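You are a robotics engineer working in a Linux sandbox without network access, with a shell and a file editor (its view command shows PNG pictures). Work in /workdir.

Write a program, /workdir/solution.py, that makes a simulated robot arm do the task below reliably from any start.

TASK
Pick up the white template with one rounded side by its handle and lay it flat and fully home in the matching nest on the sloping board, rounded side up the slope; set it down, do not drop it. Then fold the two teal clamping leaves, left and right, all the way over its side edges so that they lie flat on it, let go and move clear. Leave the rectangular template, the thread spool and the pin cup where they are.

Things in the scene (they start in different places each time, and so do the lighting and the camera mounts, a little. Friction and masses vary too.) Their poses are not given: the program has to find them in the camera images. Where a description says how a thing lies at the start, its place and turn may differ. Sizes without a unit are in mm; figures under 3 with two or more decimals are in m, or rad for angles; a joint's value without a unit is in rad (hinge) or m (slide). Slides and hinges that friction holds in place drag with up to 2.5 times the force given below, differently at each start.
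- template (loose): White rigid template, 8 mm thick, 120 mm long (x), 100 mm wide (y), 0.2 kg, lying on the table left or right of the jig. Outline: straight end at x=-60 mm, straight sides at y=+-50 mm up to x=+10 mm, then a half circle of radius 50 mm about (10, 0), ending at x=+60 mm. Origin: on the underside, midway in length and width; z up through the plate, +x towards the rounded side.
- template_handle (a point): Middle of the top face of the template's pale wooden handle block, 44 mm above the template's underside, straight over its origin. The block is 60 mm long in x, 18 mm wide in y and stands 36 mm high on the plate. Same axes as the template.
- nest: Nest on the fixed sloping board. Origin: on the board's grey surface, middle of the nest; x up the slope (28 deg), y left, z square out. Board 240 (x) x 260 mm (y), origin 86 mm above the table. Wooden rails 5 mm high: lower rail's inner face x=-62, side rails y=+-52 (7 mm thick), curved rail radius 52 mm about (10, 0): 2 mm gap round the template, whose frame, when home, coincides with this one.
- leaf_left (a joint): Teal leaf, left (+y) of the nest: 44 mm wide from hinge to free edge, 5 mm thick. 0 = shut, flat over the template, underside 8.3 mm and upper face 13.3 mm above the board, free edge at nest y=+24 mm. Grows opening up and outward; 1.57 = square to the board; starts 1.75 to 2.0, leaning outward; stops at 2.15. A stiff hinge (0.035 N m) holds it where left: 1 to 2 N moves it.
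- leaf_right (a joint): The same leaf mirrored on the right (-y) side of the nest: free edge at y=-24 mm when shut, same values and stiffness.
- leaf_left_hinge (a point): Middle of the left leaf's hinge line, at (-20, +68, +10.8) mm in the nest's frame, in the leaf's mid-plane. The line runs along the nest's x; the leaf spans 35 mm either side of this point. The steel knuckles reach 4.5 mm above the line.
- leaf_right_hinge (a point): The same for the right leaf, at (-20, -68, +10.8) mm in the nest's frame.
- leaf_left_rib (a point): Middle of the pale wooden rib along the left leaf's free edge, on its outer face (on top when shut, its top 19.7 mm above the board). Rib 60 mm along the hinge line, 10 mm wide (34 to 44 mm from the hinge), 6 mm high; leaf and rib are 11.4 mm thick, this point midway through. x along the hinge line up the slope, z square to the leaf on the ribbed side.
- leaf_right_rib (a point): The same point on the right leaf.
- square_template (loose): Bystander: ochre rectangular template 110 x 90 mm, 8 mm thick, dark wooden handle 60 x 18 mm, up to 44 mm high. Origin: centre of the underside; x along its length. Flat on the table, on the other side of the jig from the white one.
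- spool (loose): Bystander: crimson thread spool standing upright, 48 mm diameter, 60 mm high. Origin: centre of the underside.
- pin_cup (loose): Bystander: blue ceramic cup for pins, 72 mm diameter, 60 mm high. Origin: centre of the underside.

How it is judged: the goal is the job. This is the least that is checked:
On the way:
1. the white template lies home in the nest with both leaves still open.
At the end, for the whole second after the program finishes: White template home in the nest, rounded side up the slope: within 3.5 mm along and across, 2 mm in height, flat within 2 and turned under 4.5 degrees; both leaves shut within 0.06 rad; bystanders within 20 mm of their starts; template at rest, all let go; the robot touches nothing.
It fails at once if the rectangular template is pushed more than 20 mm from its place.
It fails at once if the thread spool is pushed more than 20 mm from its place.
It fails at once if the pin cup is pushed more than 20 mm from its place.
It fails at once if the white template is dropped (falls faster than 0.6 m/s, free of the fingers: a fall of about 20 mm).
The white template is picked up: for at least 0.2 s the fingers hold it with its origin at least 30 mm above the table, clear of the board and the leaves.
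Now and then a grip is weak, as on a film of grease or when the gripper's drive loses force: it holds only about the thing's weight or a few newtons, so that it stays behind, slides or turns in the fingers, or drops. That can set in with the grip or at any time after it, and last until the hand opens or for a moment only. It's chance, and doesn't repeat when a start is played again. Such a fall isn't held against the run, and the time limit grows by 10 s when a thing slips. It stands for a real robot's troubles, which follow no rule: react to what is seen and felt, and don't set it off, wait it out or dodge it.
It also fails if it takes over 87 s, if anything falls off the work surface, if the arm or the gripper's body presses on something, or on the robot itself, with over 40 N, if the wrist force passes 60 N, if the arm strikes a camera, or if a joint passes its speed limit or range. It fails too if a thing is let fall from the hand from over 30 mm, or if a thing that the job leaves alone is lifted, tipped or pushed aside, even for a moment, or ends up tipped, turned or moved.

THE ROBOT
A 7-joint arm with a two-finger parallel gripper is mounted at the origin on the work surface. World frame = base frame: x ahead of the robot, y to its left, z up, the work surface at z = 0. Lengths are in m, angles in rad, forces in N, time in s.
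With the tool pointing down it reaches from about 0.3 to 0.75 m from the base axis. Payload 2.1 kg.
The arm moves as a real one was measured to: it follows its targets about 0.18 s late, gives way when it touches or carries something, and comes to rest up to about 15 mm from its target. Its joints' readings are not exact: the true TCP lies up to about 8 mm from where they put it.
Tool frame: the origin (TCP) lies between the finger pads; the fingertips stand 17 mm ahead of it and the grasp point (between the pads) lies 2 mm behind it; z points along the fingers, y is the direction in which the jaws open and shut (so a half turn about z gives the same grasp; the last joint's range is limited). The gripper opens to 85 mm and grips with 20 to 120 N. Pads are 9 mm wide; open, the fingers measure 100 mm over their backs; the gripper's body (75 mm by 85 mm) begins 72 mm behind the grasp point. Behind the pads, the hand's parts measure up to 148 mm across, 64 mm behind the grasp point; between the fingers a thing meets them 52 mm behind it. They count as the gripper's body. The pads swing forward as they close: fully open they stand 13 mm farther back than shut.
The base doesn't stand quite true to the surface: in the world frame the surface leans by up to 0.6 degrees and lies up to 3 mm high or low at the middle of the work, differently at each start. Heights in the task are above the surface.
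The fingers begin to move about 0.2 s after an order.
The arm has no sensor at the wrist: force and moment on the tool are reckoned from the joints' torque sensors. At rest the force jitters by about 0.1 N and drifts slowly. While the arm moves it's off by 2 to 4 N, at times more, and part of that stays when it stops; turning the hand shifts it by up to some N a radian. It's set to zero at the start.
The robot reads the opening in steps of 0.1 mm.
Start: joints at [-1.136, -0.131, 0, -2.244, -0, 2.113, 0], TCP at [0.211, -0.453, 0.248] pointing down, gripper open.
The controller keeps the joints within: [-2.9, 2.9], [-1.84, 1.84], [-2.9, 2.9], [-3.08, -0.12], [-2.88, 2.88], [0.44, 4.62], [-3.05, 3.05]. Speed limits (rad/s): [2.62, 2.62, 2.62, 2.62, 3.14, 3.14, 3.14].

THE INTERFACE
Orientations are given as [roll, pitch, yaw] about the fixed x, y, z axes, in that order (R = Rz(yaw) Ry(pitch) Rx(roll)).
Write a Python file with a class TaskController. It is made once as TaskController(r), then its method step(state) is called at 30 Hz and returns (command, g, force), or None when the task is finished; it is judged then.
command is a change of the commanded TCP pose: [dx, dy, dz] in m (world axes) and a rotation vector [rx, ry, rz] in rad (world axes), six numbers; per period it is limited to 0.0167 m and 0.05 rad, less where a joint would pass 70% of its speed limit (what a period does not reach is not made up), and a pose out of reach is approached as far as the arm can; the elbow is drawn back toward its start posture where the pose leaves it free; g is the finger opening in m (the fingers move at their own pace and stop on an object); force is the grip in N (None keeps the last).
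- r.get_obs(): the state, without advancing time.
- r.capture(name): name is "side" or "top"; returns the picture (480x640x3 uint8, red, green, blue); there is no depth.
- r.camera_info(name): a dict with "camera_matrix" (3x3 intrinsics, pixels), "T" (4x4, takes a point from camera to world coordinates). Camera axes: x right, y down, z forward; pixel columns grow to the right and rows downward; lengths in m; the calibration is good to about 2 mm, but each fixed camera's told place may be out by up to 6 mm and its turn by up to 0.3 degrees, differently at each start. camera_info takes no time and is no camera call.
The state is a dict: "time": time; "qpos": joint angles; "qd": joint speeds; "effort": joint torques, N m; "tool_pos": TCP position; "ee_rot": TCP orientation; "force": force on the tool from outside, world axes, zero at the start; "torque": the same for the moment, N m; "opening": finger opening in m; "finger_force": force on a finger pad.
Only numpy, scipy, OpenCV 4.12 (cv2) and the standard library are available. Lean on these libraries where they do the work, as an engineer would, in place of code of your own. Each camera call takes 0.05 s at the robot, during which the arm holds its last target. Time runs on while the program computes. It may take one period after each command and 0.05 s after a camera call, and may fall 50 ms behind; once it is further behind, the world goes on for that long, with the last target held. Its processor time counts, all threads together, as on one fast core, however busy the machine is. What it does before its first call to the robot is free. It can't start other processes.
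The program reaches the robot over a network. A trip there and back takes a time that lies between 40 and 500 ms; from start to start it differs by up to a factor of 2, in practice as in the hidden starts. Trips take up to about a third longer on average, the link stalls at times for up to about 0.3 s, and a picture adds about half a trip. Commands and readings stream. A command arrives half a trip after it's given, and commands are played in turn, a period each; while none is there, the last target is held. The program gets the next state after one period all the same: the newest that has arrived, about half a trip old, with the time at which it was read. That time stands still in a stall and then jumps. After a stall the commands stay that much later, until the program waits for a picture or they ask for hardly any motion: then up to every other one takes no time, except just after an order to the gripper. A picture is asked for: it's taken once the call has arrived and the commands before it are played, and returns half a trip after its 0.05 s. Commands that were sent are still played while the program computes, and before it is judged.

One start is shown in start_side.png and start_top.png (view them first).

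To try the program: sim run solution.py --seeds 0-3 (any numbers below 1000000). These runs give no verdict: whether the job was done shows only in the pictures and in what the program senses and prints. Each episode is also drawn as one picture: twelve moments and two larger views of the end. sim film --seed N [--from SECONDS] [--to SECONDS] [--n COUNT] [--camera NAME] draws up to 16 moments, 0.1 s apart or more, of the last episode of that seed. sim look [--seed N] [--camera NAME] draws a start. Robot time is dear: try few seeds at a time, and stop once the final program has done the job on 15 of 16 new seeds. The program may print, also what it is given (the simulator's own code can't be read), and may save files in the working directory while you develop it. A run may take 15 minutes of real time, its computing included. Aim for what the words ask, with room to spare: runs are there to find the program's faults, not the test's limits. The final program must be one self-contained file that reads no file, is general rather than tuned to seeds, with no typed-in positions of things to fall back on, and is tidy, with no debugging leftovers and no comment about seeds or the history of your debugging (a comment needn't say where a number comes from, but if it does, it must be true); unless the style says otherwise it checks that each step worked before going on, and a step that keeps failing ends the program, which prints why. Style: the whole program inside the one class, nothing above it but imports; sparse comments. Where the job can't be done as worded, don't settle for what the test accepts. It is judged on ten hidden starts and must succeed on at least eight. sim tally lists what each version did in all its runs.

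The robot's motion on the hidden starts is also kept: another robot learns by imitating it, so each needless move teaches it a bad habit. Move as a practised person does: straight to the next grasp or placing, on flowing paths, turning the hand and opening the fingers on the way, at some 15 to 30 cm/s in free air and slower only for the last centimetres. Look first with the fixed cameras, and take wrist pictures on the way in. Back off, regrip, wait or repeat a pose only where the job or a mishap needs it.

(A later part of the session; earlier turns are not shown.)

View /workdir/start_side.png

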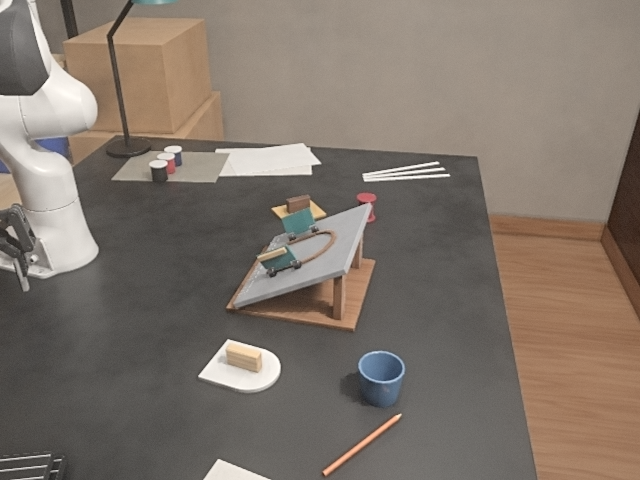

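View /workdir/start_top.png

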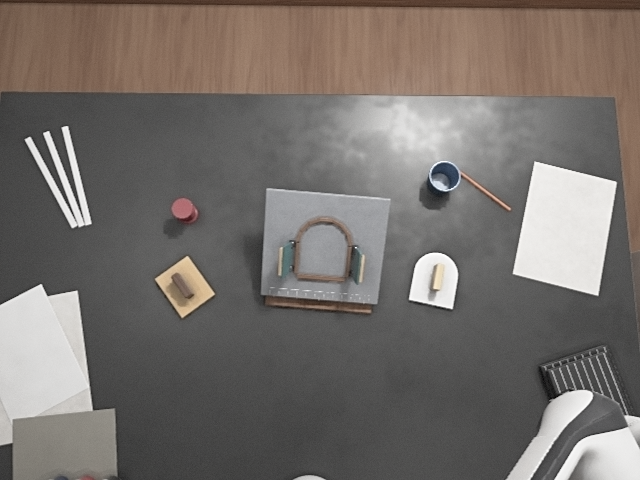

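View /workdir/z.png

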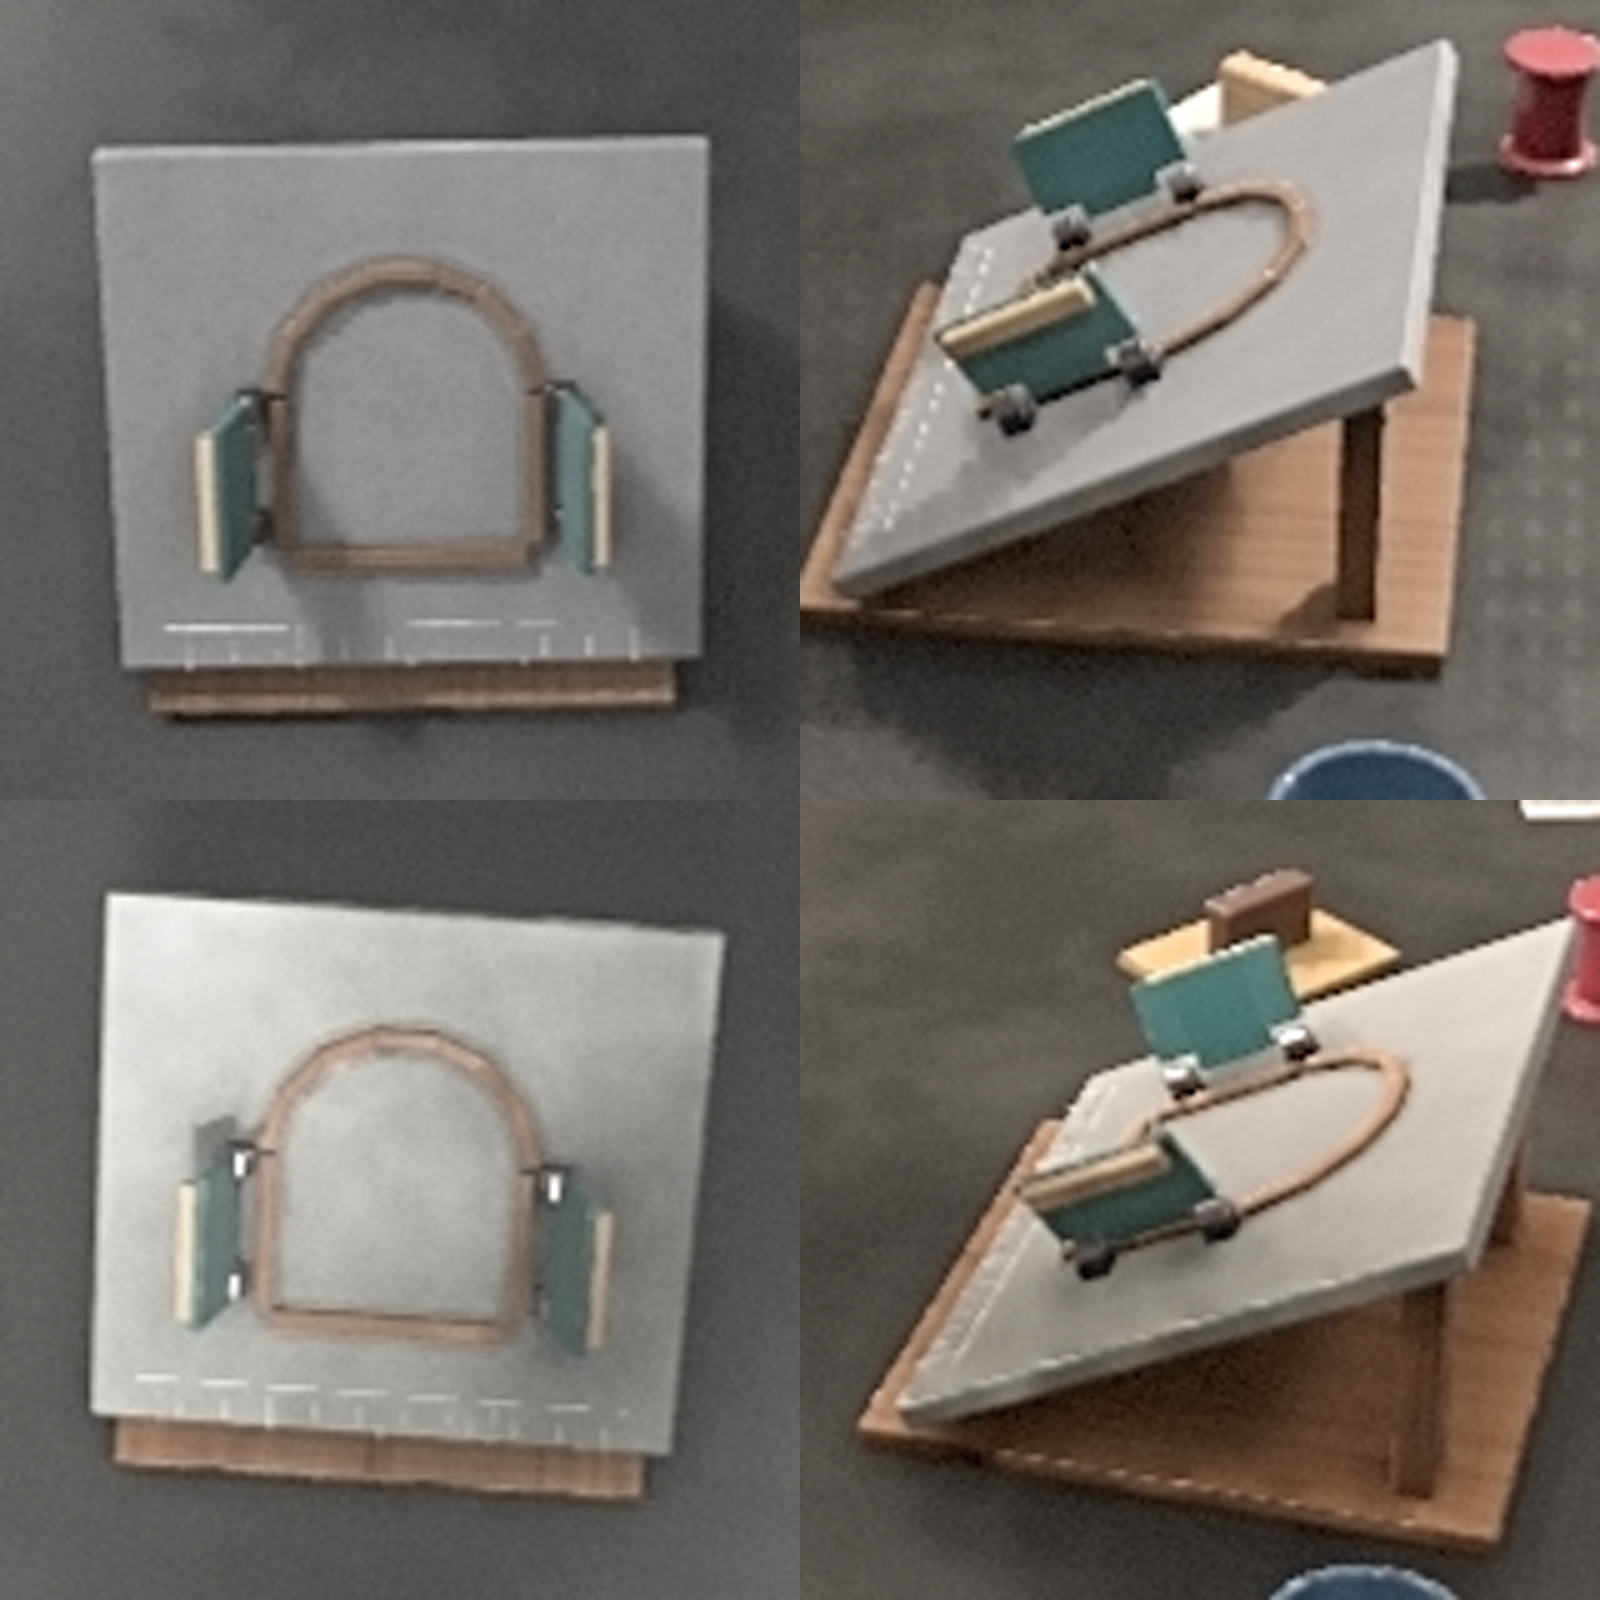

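```bash
cd /workdir; cat > v0.py <<'E'
import numpy as np, cv2, pickle, time
from scipy.spatial.transform import Rotation as Rot
from scipy.optimize import least_squares
from scipy.ndimage import map_coordinates
def pose(p=(0,0,0),rv=(0,0,0)):
    T=np.eye(4); T[:3,:3]=Rot.from_rotvec(rv).as_matrix(); T[:3,3]=p; return T
def ap(T,P): return P@T[:3,:3].T+T[:3,3]
def proj(cam,P):
    q=ap(np.linalg.inv(cam['T']),P)@cam['camera_matrix'].T; return q[...,:2]/q[...,2:]
def back(cam,uv,z):
    d=cam['T'][:3,:3]@np.linalg.solve(cam['camera_matrix'],[*uv,1]); c=cam['T'][:3,3]; return c+d*(z-c[2])/d[2]
def nestT(x,y,a,z=.086): return pose((x,y,z),(0,0,a))@pose(rv=(0,-np.radians(28),0))
def outline(r,x0,z,n=16):
    a=np.linspace(-np.pi/2,np.pi/2,n)
    return np.array([[x0,-r,z]]+[[.01+r*np.cos(t),r*np.sin(t),z] for t in a]+[[x0,r,z]])
def samp(poly,step=.005):
    P=[];D=[]
    for a,b in zip(poly,np.roll(poly,-1,0)):
        L=np.linalg.norm(b-a);n=max(1,int(L/step))
        for t in (np.arange(n)+.5)/n: P.append(a+t*(b-a));D.append((b-a)/L)
    return np.array(P),np.array(D)
def fit(img,cam,f,x,P,D,Rs=(8,4,2,2)):
    g=cv2.GaussianBlur(img.astype(np.float32),(0,0),.7)
    for R in Rs:
        T=f(x);u=proj(cam,ap(T,P));t=proj(cam,ap(T,P+D*.001))-u;t/=np.linalg.norm(t,axis=1)[:,None];n=np.c_[-t[:,1],t[:,0]]
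        s=np.arange(-R-.5,R+.6,.25);q=(u[:,None]+s[None,:,None]*n[:,None]).astype(np.float32)
        pr=cv2.remap(g,q[...,0],q[...,1],cv2.INTER_CUBIC)
        G=np.linalg.norm(pr[:,4:]-pr[:,:-4],axis=2);k=G.argmax(1);e=u+n*s[2:-2][k][:,None]
        r=least_squares(lambda x:((proj(cam,ap(f(x),P))-e)*n).sum(1),x,loss='cauchy',f_scale=.15*R+.1,x_scale='jac');x=r.x
    return x,r.fun
def draw(img,cam,polys,c,S=5,W=90):
    c=np.round(c).astype(int);o=c-W
    im=cv2.resize(cv2.getRectSubPix(img,(2*W+1,2*W+1),(float(c[0]),float(c[1]))),None,fx=S,fy=S,interpolation=cv2.INTER_CUBIC)[...,::-1].copy()
    for p in polys:
        cv2.polylines(im,[np.round(((proj(cam,p)-o+.5)*S-.5)*16).astype(np.int32)],True,(0,0,255),1,cv2.LINE_AA,4)
    return im
board=np.array([[-.12,-.13,0],[.12,-.13,0],[.12,.13,0],[-.12,.13,0]])
if __name__=='__main__':
  out=[]
  for s in range(12):
    d=pickle.load(open(f'data/s{s}.pkl','rb'));img=d['top'];cam=d['top_i']
    f=cv2.GaussianBlur(img.astype(np.float32),(0,0),1);teal=np.minimum(f[...,1],f[...,2]+8)-f[...,0]; m=(teal>12)&(f[...,1]>f[...,2]-6)
    n,l,st,c=cv2.connectedComponentsWithStats(m.astype(np.uint8));k=np.argsort(-st[1:,4])[:2]+1
    a,b=sorted([back(cam,c[i],.105) for i in k],key=lambda p:p[1]);yaw=np.arctan2(*(b-a)[[0,1]]*[-1,1]);mid=(a+b)/2+.03*np.array([np.cos(yaw),np.sin(yaw),0])
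    P,D=samp(board)
    x,r=fit(img,cam,lambda x:nestT(*x),np.r_[mid[:2],yaw],P,D)
    x2,r2=fit(img,cam,lambda x:nestT(*x),np.r_[x,.086],P,D,(2,2))
    xs,rs=fit(d['side'],d['side_i'],lambda x:nestT(*x),np.r_[x,.086],P,D)
    print(s,np.sort(st[1:,4])[::-1][:4],np.round(np.r_[mid[:2],yaw],3),x.round(4),np.median(abs(r)).round(2),x2.round(4),np.median(abs(r2)).round(2),xs.round(4),np.median(abs(rs)).round(2))
    pl=[board,outline(.052,-.062,.005),outline(.059,-.069,.005)]
    if s in(0,3): out.append(np.hstack([draw(d[c],d[c+'_i'],[ap(nestT(*xx),p) for p in pl],proj(d[c+'_i'],nestT(*xx)[:3,3])) for c,xx in(('top',x2),('side',xs))]))
  cv2.imwrite('z.png',np.vstack(out))
E
python v0.py
```

View /workdir/z.png

```text
0 [82  3  2] [ 0.643  0.005 -0.189] [ 0.6371  0.0024 -0.2456] 0.23 [ 0.6361  0.0024 -0.2468  0.0899] 0.02 [ 0.6303 -0.0349 -0.2546  0.1092] 0.3
1 [234  38   3   1] [0.558 0.094 0.139] [0.5549 0.0956 0.2234] 0.23 [0.5552 0.0958 0.2229 0.084 ] 0.04 [0.5654 0.0244 0.1773 0.1146] 0.83
2 [225   9   3] [ 0.549 -0.067 -0.33 ] [ 0.5452 -0.0626 -0.2098] 0.26 [ 0.5442 -0.0623 -0.2096  0.0915] 0.12 [ 0.5482 -0.084  -0.2092  0.1019] 0.3
3 [148  84] [0.518 0.004 0.037] [0.5209 0.0032 0.0422] 0.24 [0.5206 0.0031 0.0419 0.089 ] 0.04 [ 0.5268 -0.0031  0.04    0.0867] 0.26
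4 [160  94] [ 0.607 -0.03  -0.2  ] [ 0.6076 -0.0296 -0.2125] 0.24 [ 0.6083 -0.0296 -0.2129  0.0822] 0.02 [ 0.608  -0.0707 -0.2345  0.1105] 0.48
Traceback (most recent call last):
  File "/workdir/v0.py", line 44, in <module>
    a,b=sorted([back(cam,c[i],.105) for i in k],key=lambda p:p[1]);yaw=np.arctan2(*(b-a)[[0,1]]*[-1,1]);mid=(a+b)/2+.03*np.array([np.cos(yaw),np.sin(yaw),0])
    ^^^
ValueError: not enough values to unpack (expected 2, got 1)
```

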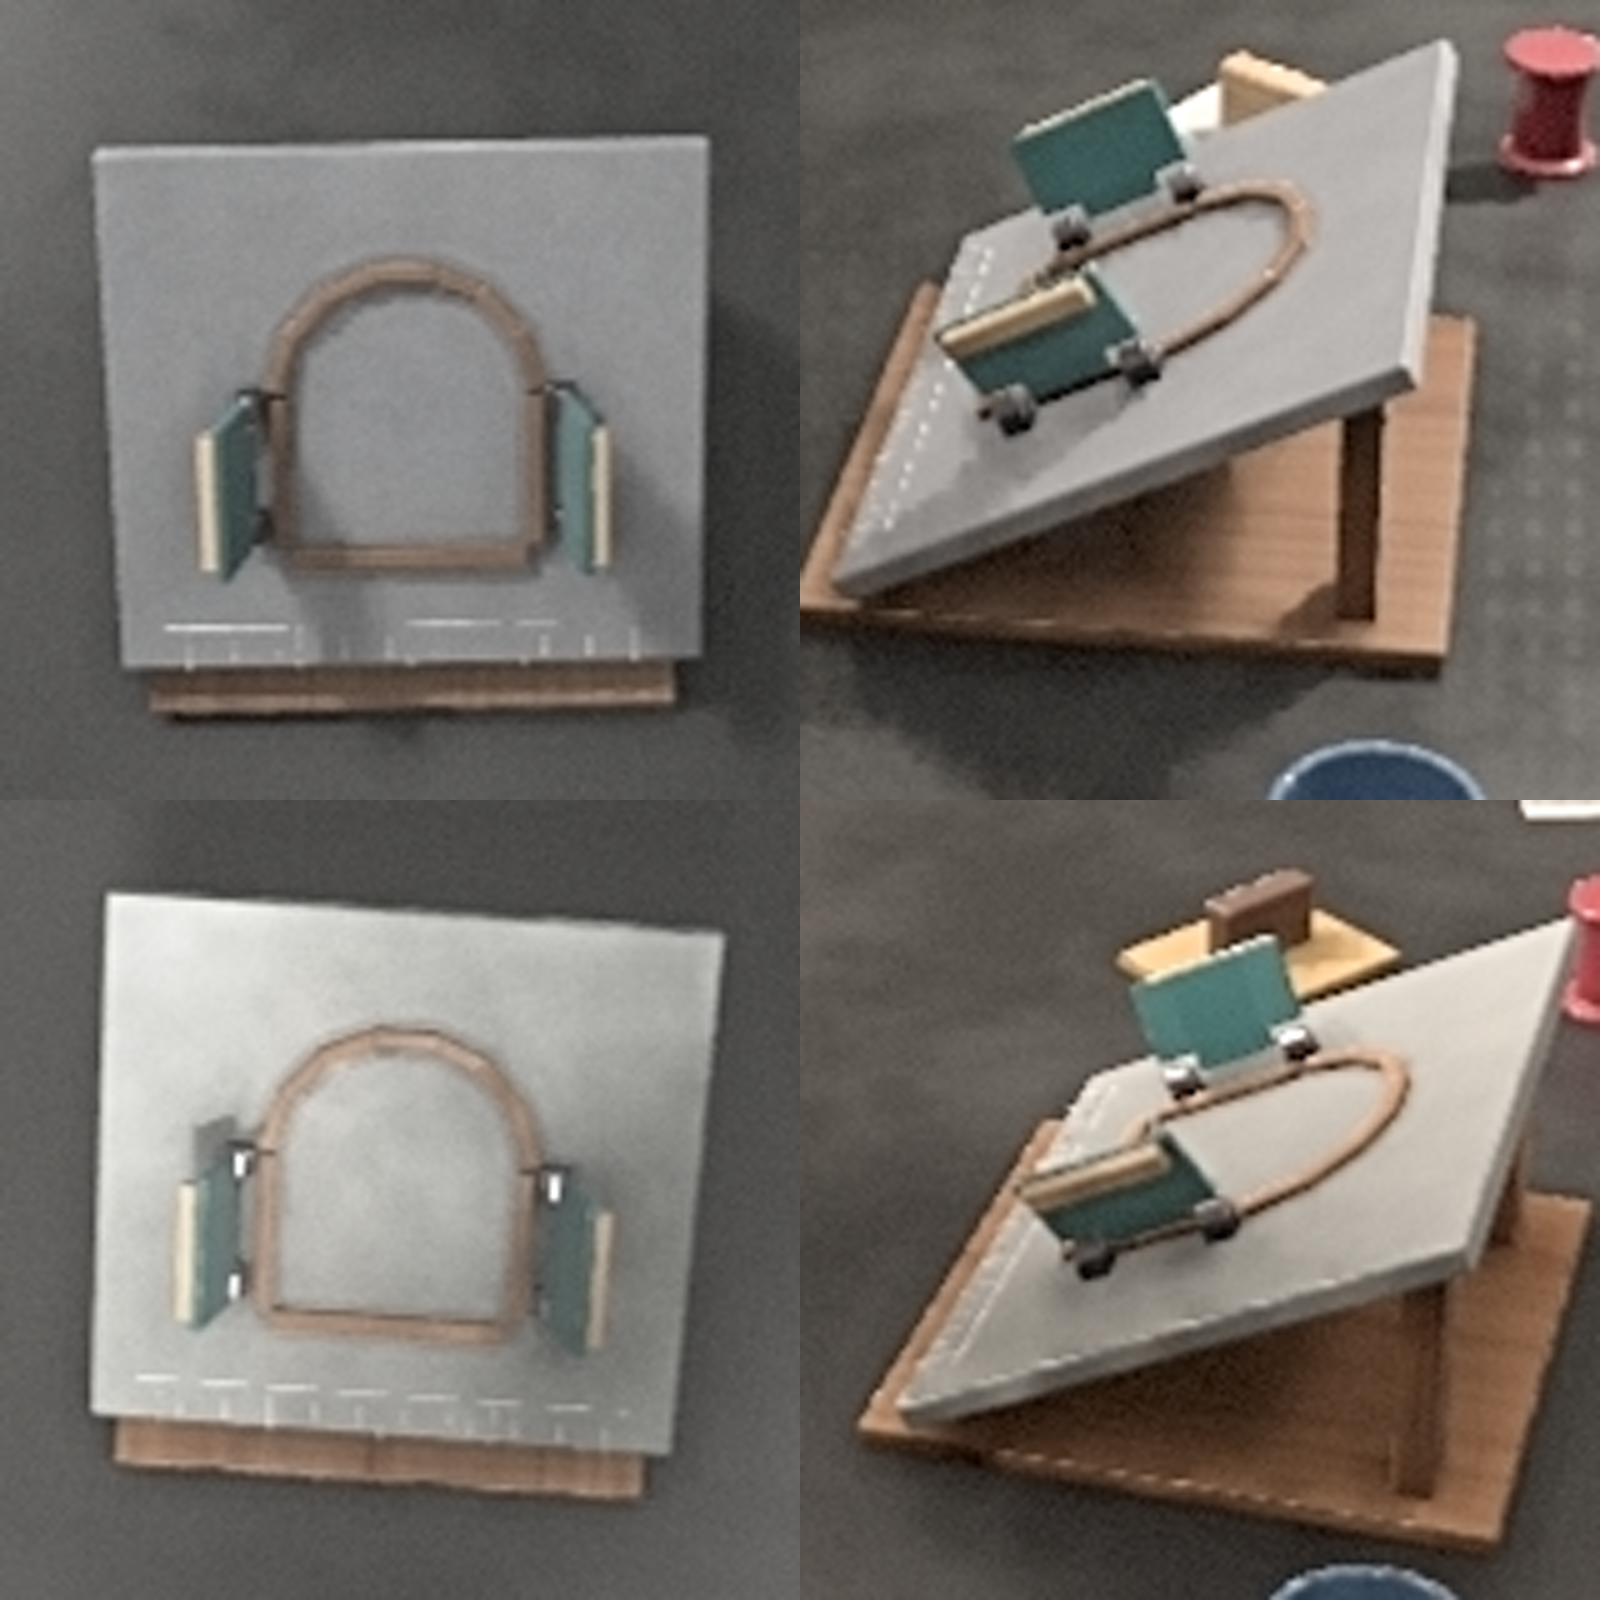

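```bash
cd /workdir; cat > v1.py <<'E'
from v0 import *
def rect(img,cam,z,res=.003):
    xs=np.arange(.25,.85,res);ys=np.arange(-.5,.5,res)
    A=cam['camera_matrix']@np.linalg.inv(cam['T'])[:3]@np.array([[0,res,.25],[res,0,-.5],[0,0,z],[0,0,1]])
    return cv2.warpPerspective(img,A,(len(ys),len(xs)),flags=cv2.INTER_LINEAR|cv2.WARP_INVERSE_MAP),xs,ys
def wood(img):
    f=img.astype(np.float32); return (f[...,0]-f[...,2])/(f.sum(2)/3+30)
def find_nest(img,cam):
    w,xs,ys=rect(np.clip(wood(img),0,.3),cam,.09);best=(-1,)
    for a in np.radians(np.arange(-45,46,5)):
        k=np.zeros((61,61),np.float32)
        p=ap(nestT(0,0,a),outline(.0555,-.0655,.005))[:,[1,0]]/.003+30
        cv2.polylines(k,[np.round(p*16).astype(np.int32)],True,1,2,8,4);k=cv2.GaussianBlur(k,(0,0),.8)
        r=cv2.matchTemplate(w,k,cv2.TM_CCOEFF_NORMED);_,v,_,l=cv2.minMaxLoc(r)
        if v>best[0]:best=(v,xs[l[1]+30],ys[l[0]+30],a)
    return best
def find_tpl(img,cam):
    f=img.astype(np.float32)
    w,xs,ys=rect(2*f[...,2]-f[...,0],cam,.008,.004);best=(-1,)
    for a in np.radians(np.arange(-180,180,10)):
        k=np.zeros((41,41),np.float32);T=pose(rv=(0,0,a))
        cv2.fillPoly(k,[np.round((ap(T,outline(.05,-.06,0))[:,[1,0]]/.004+20)*16).astype(np.int32)],1,8,4)
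        cv2.fillPoly(k,[np.round((ap(T,board*[.25,.07,0])[:,[1,0]]/.004+20)*16).astype(np.int32)],.4,8,4)
        r=cv2.matchTemplate(w,k,cv2.TM_CCOEFF_NORMED);_,v,_,l=cv2.minMaxLoc(r)
        if v>best[0]:best=(v,xs[l[1]+20],ys[l[0]+20],a)
    return best
def locate(d):
    img=d['top'];cam=d['top_i']
    b=find_nest(img,cam);x,r=fit(img,cam,lambda x:nestT(*x),np.array(b[1:]),*samp(board),(6,3,2))
    c=find_tpl(img,cam);y,r2=fit(img,cam,lambda x:pose((x[0],x[1],0),(0,0,x[2])),np.array(c[1:]),*samp(outline(.05,-.06,.008)),(4,2,2))
    return b,x,c,y,r2
if __name__=='__main__':
  out=[]
  for s in range(12):
    d=pickle.load(open(f'data/s{s}.pkl','rb'));img=d['top'];cam=d['top_i'];t=time.process_time()
    b,x,c,y,r=locate(d)
    print(s,np.round(b,3),x.round(3),np.round(c,3),y.round(3),np.median(abs(r)).round(2),round(time.process_time()-t,2))
    x2,r2=fit(img,cam,lambda x:nestT(*x),np.r_[x,.086],*samp(board),(2,2));print('   z',x2[3].round(4))
    pl=[board,outline(.052,-.062,.005),outline(.059,-.069,.005),board-[0,0,.012]]
    if s in(0,3): out.append(np.hstack([draw(d[c],d[c+'_i'],[ap(nestT(*xx),p) for p in pl],proj(d[c+'_i'],nestT(*xx)[:3,3])) for c,xx in(('top',x2),('side',x2))]))
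  cv2.imwrite('z.png',np.vstack(out))
E
python v1.py
```

View /workdir/z.png

```text
0 [ 0.612  0.634  0.001 -0.262] [ 0.637  0.002 -0.245] [0.877 0.49  0.396 0.698] [0.492 0.395 0.694] 0.45 0.13
   z 0.0899
1 [0.703 0.556 0.097 0.349] [0.555 0.096 0.223] [ 0.825  0.518  0.3   -0.349] [ 0.52   0.299 -0.27 ] 0.36 0.1
   z 0.084
2 [ 0.722  0.547 -0.065 -0.262] [ 0.545 -0.063 -0.209] [ 0.82   0.53   0.316 -0.873] [ 0.532  0.316 -0.779] 0.45 0.11
   z 0.0915
3 [0.766 0.52  0.004 0.087] [0.521 0.003 0.042] [ 0.86   0.526  0.284 -0.524] [ 0.527  0.283 -0.517] 0.26 0.08
   z 0.0889
4 [ 0.665  0.61  -0.029 -0.175] [ 0.608 -0.03  -0.212] [ 0.893  0.526  0.316 -0.349] [ 0.527  0.314 -0.408] 0.26 0.09
   z 0.0826
5 [ 0.59   0.67  -0.041 -0.175] [ 0.662 -0.037 -0.115] [ 0.902  0.494 -0.344 -0.698] [ 0.496 -0.346 -0.67 ] 0.22 0.1
   z 0.0804
6 [ 0.746  0.559 -0.02  -0.087] [ 0.559 -0.019 -0.061] [ 0.907  0.542 -0.352 -0.175] [ 0.543 -0.352 -0.217] 0.31 0.11
   z 0.0875
7 [ 0.631  0.616  0.025 -0.087] [ 0.612  0.026 -0.139] [0.918 0.518 0.356 0.698] [0.519 0.358 0.704] 0.48 0.1
   z 0.088
8 [0.675 0.604 0.022 0.087] [0.604 0.023 0.142] [ 0.889  0.49  -0.336 -0.349] [ 0.489 -0.334 -0.327] 0.46 0.13
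   z 0.0875
9 [ 0.691  0.583 -0.029  0.087] [ 0.581 -0.028  0.138] [ 0.881  0.546 -0.28   0.873] [ 0.546 -0.28   0.947] 0.27 0.14
   z 0.0866
10 [ 0.68   0.61   0.001 -0.262] [ 0.609  0.003 -0.178] [0.881 0.466 0.308 0.698] [0.468 0.31  0.64 ] 0.38 0.13
   z 0.0843
11 [ 0.658  0.613 -0.044 -0.262] [ 0.616 -0.045 -0.232] [ 0.877  0.466 -0.32  -0.524] [ 0.468 -0.32  -0.58 ] 0.31 0.09
   z 0.083
```

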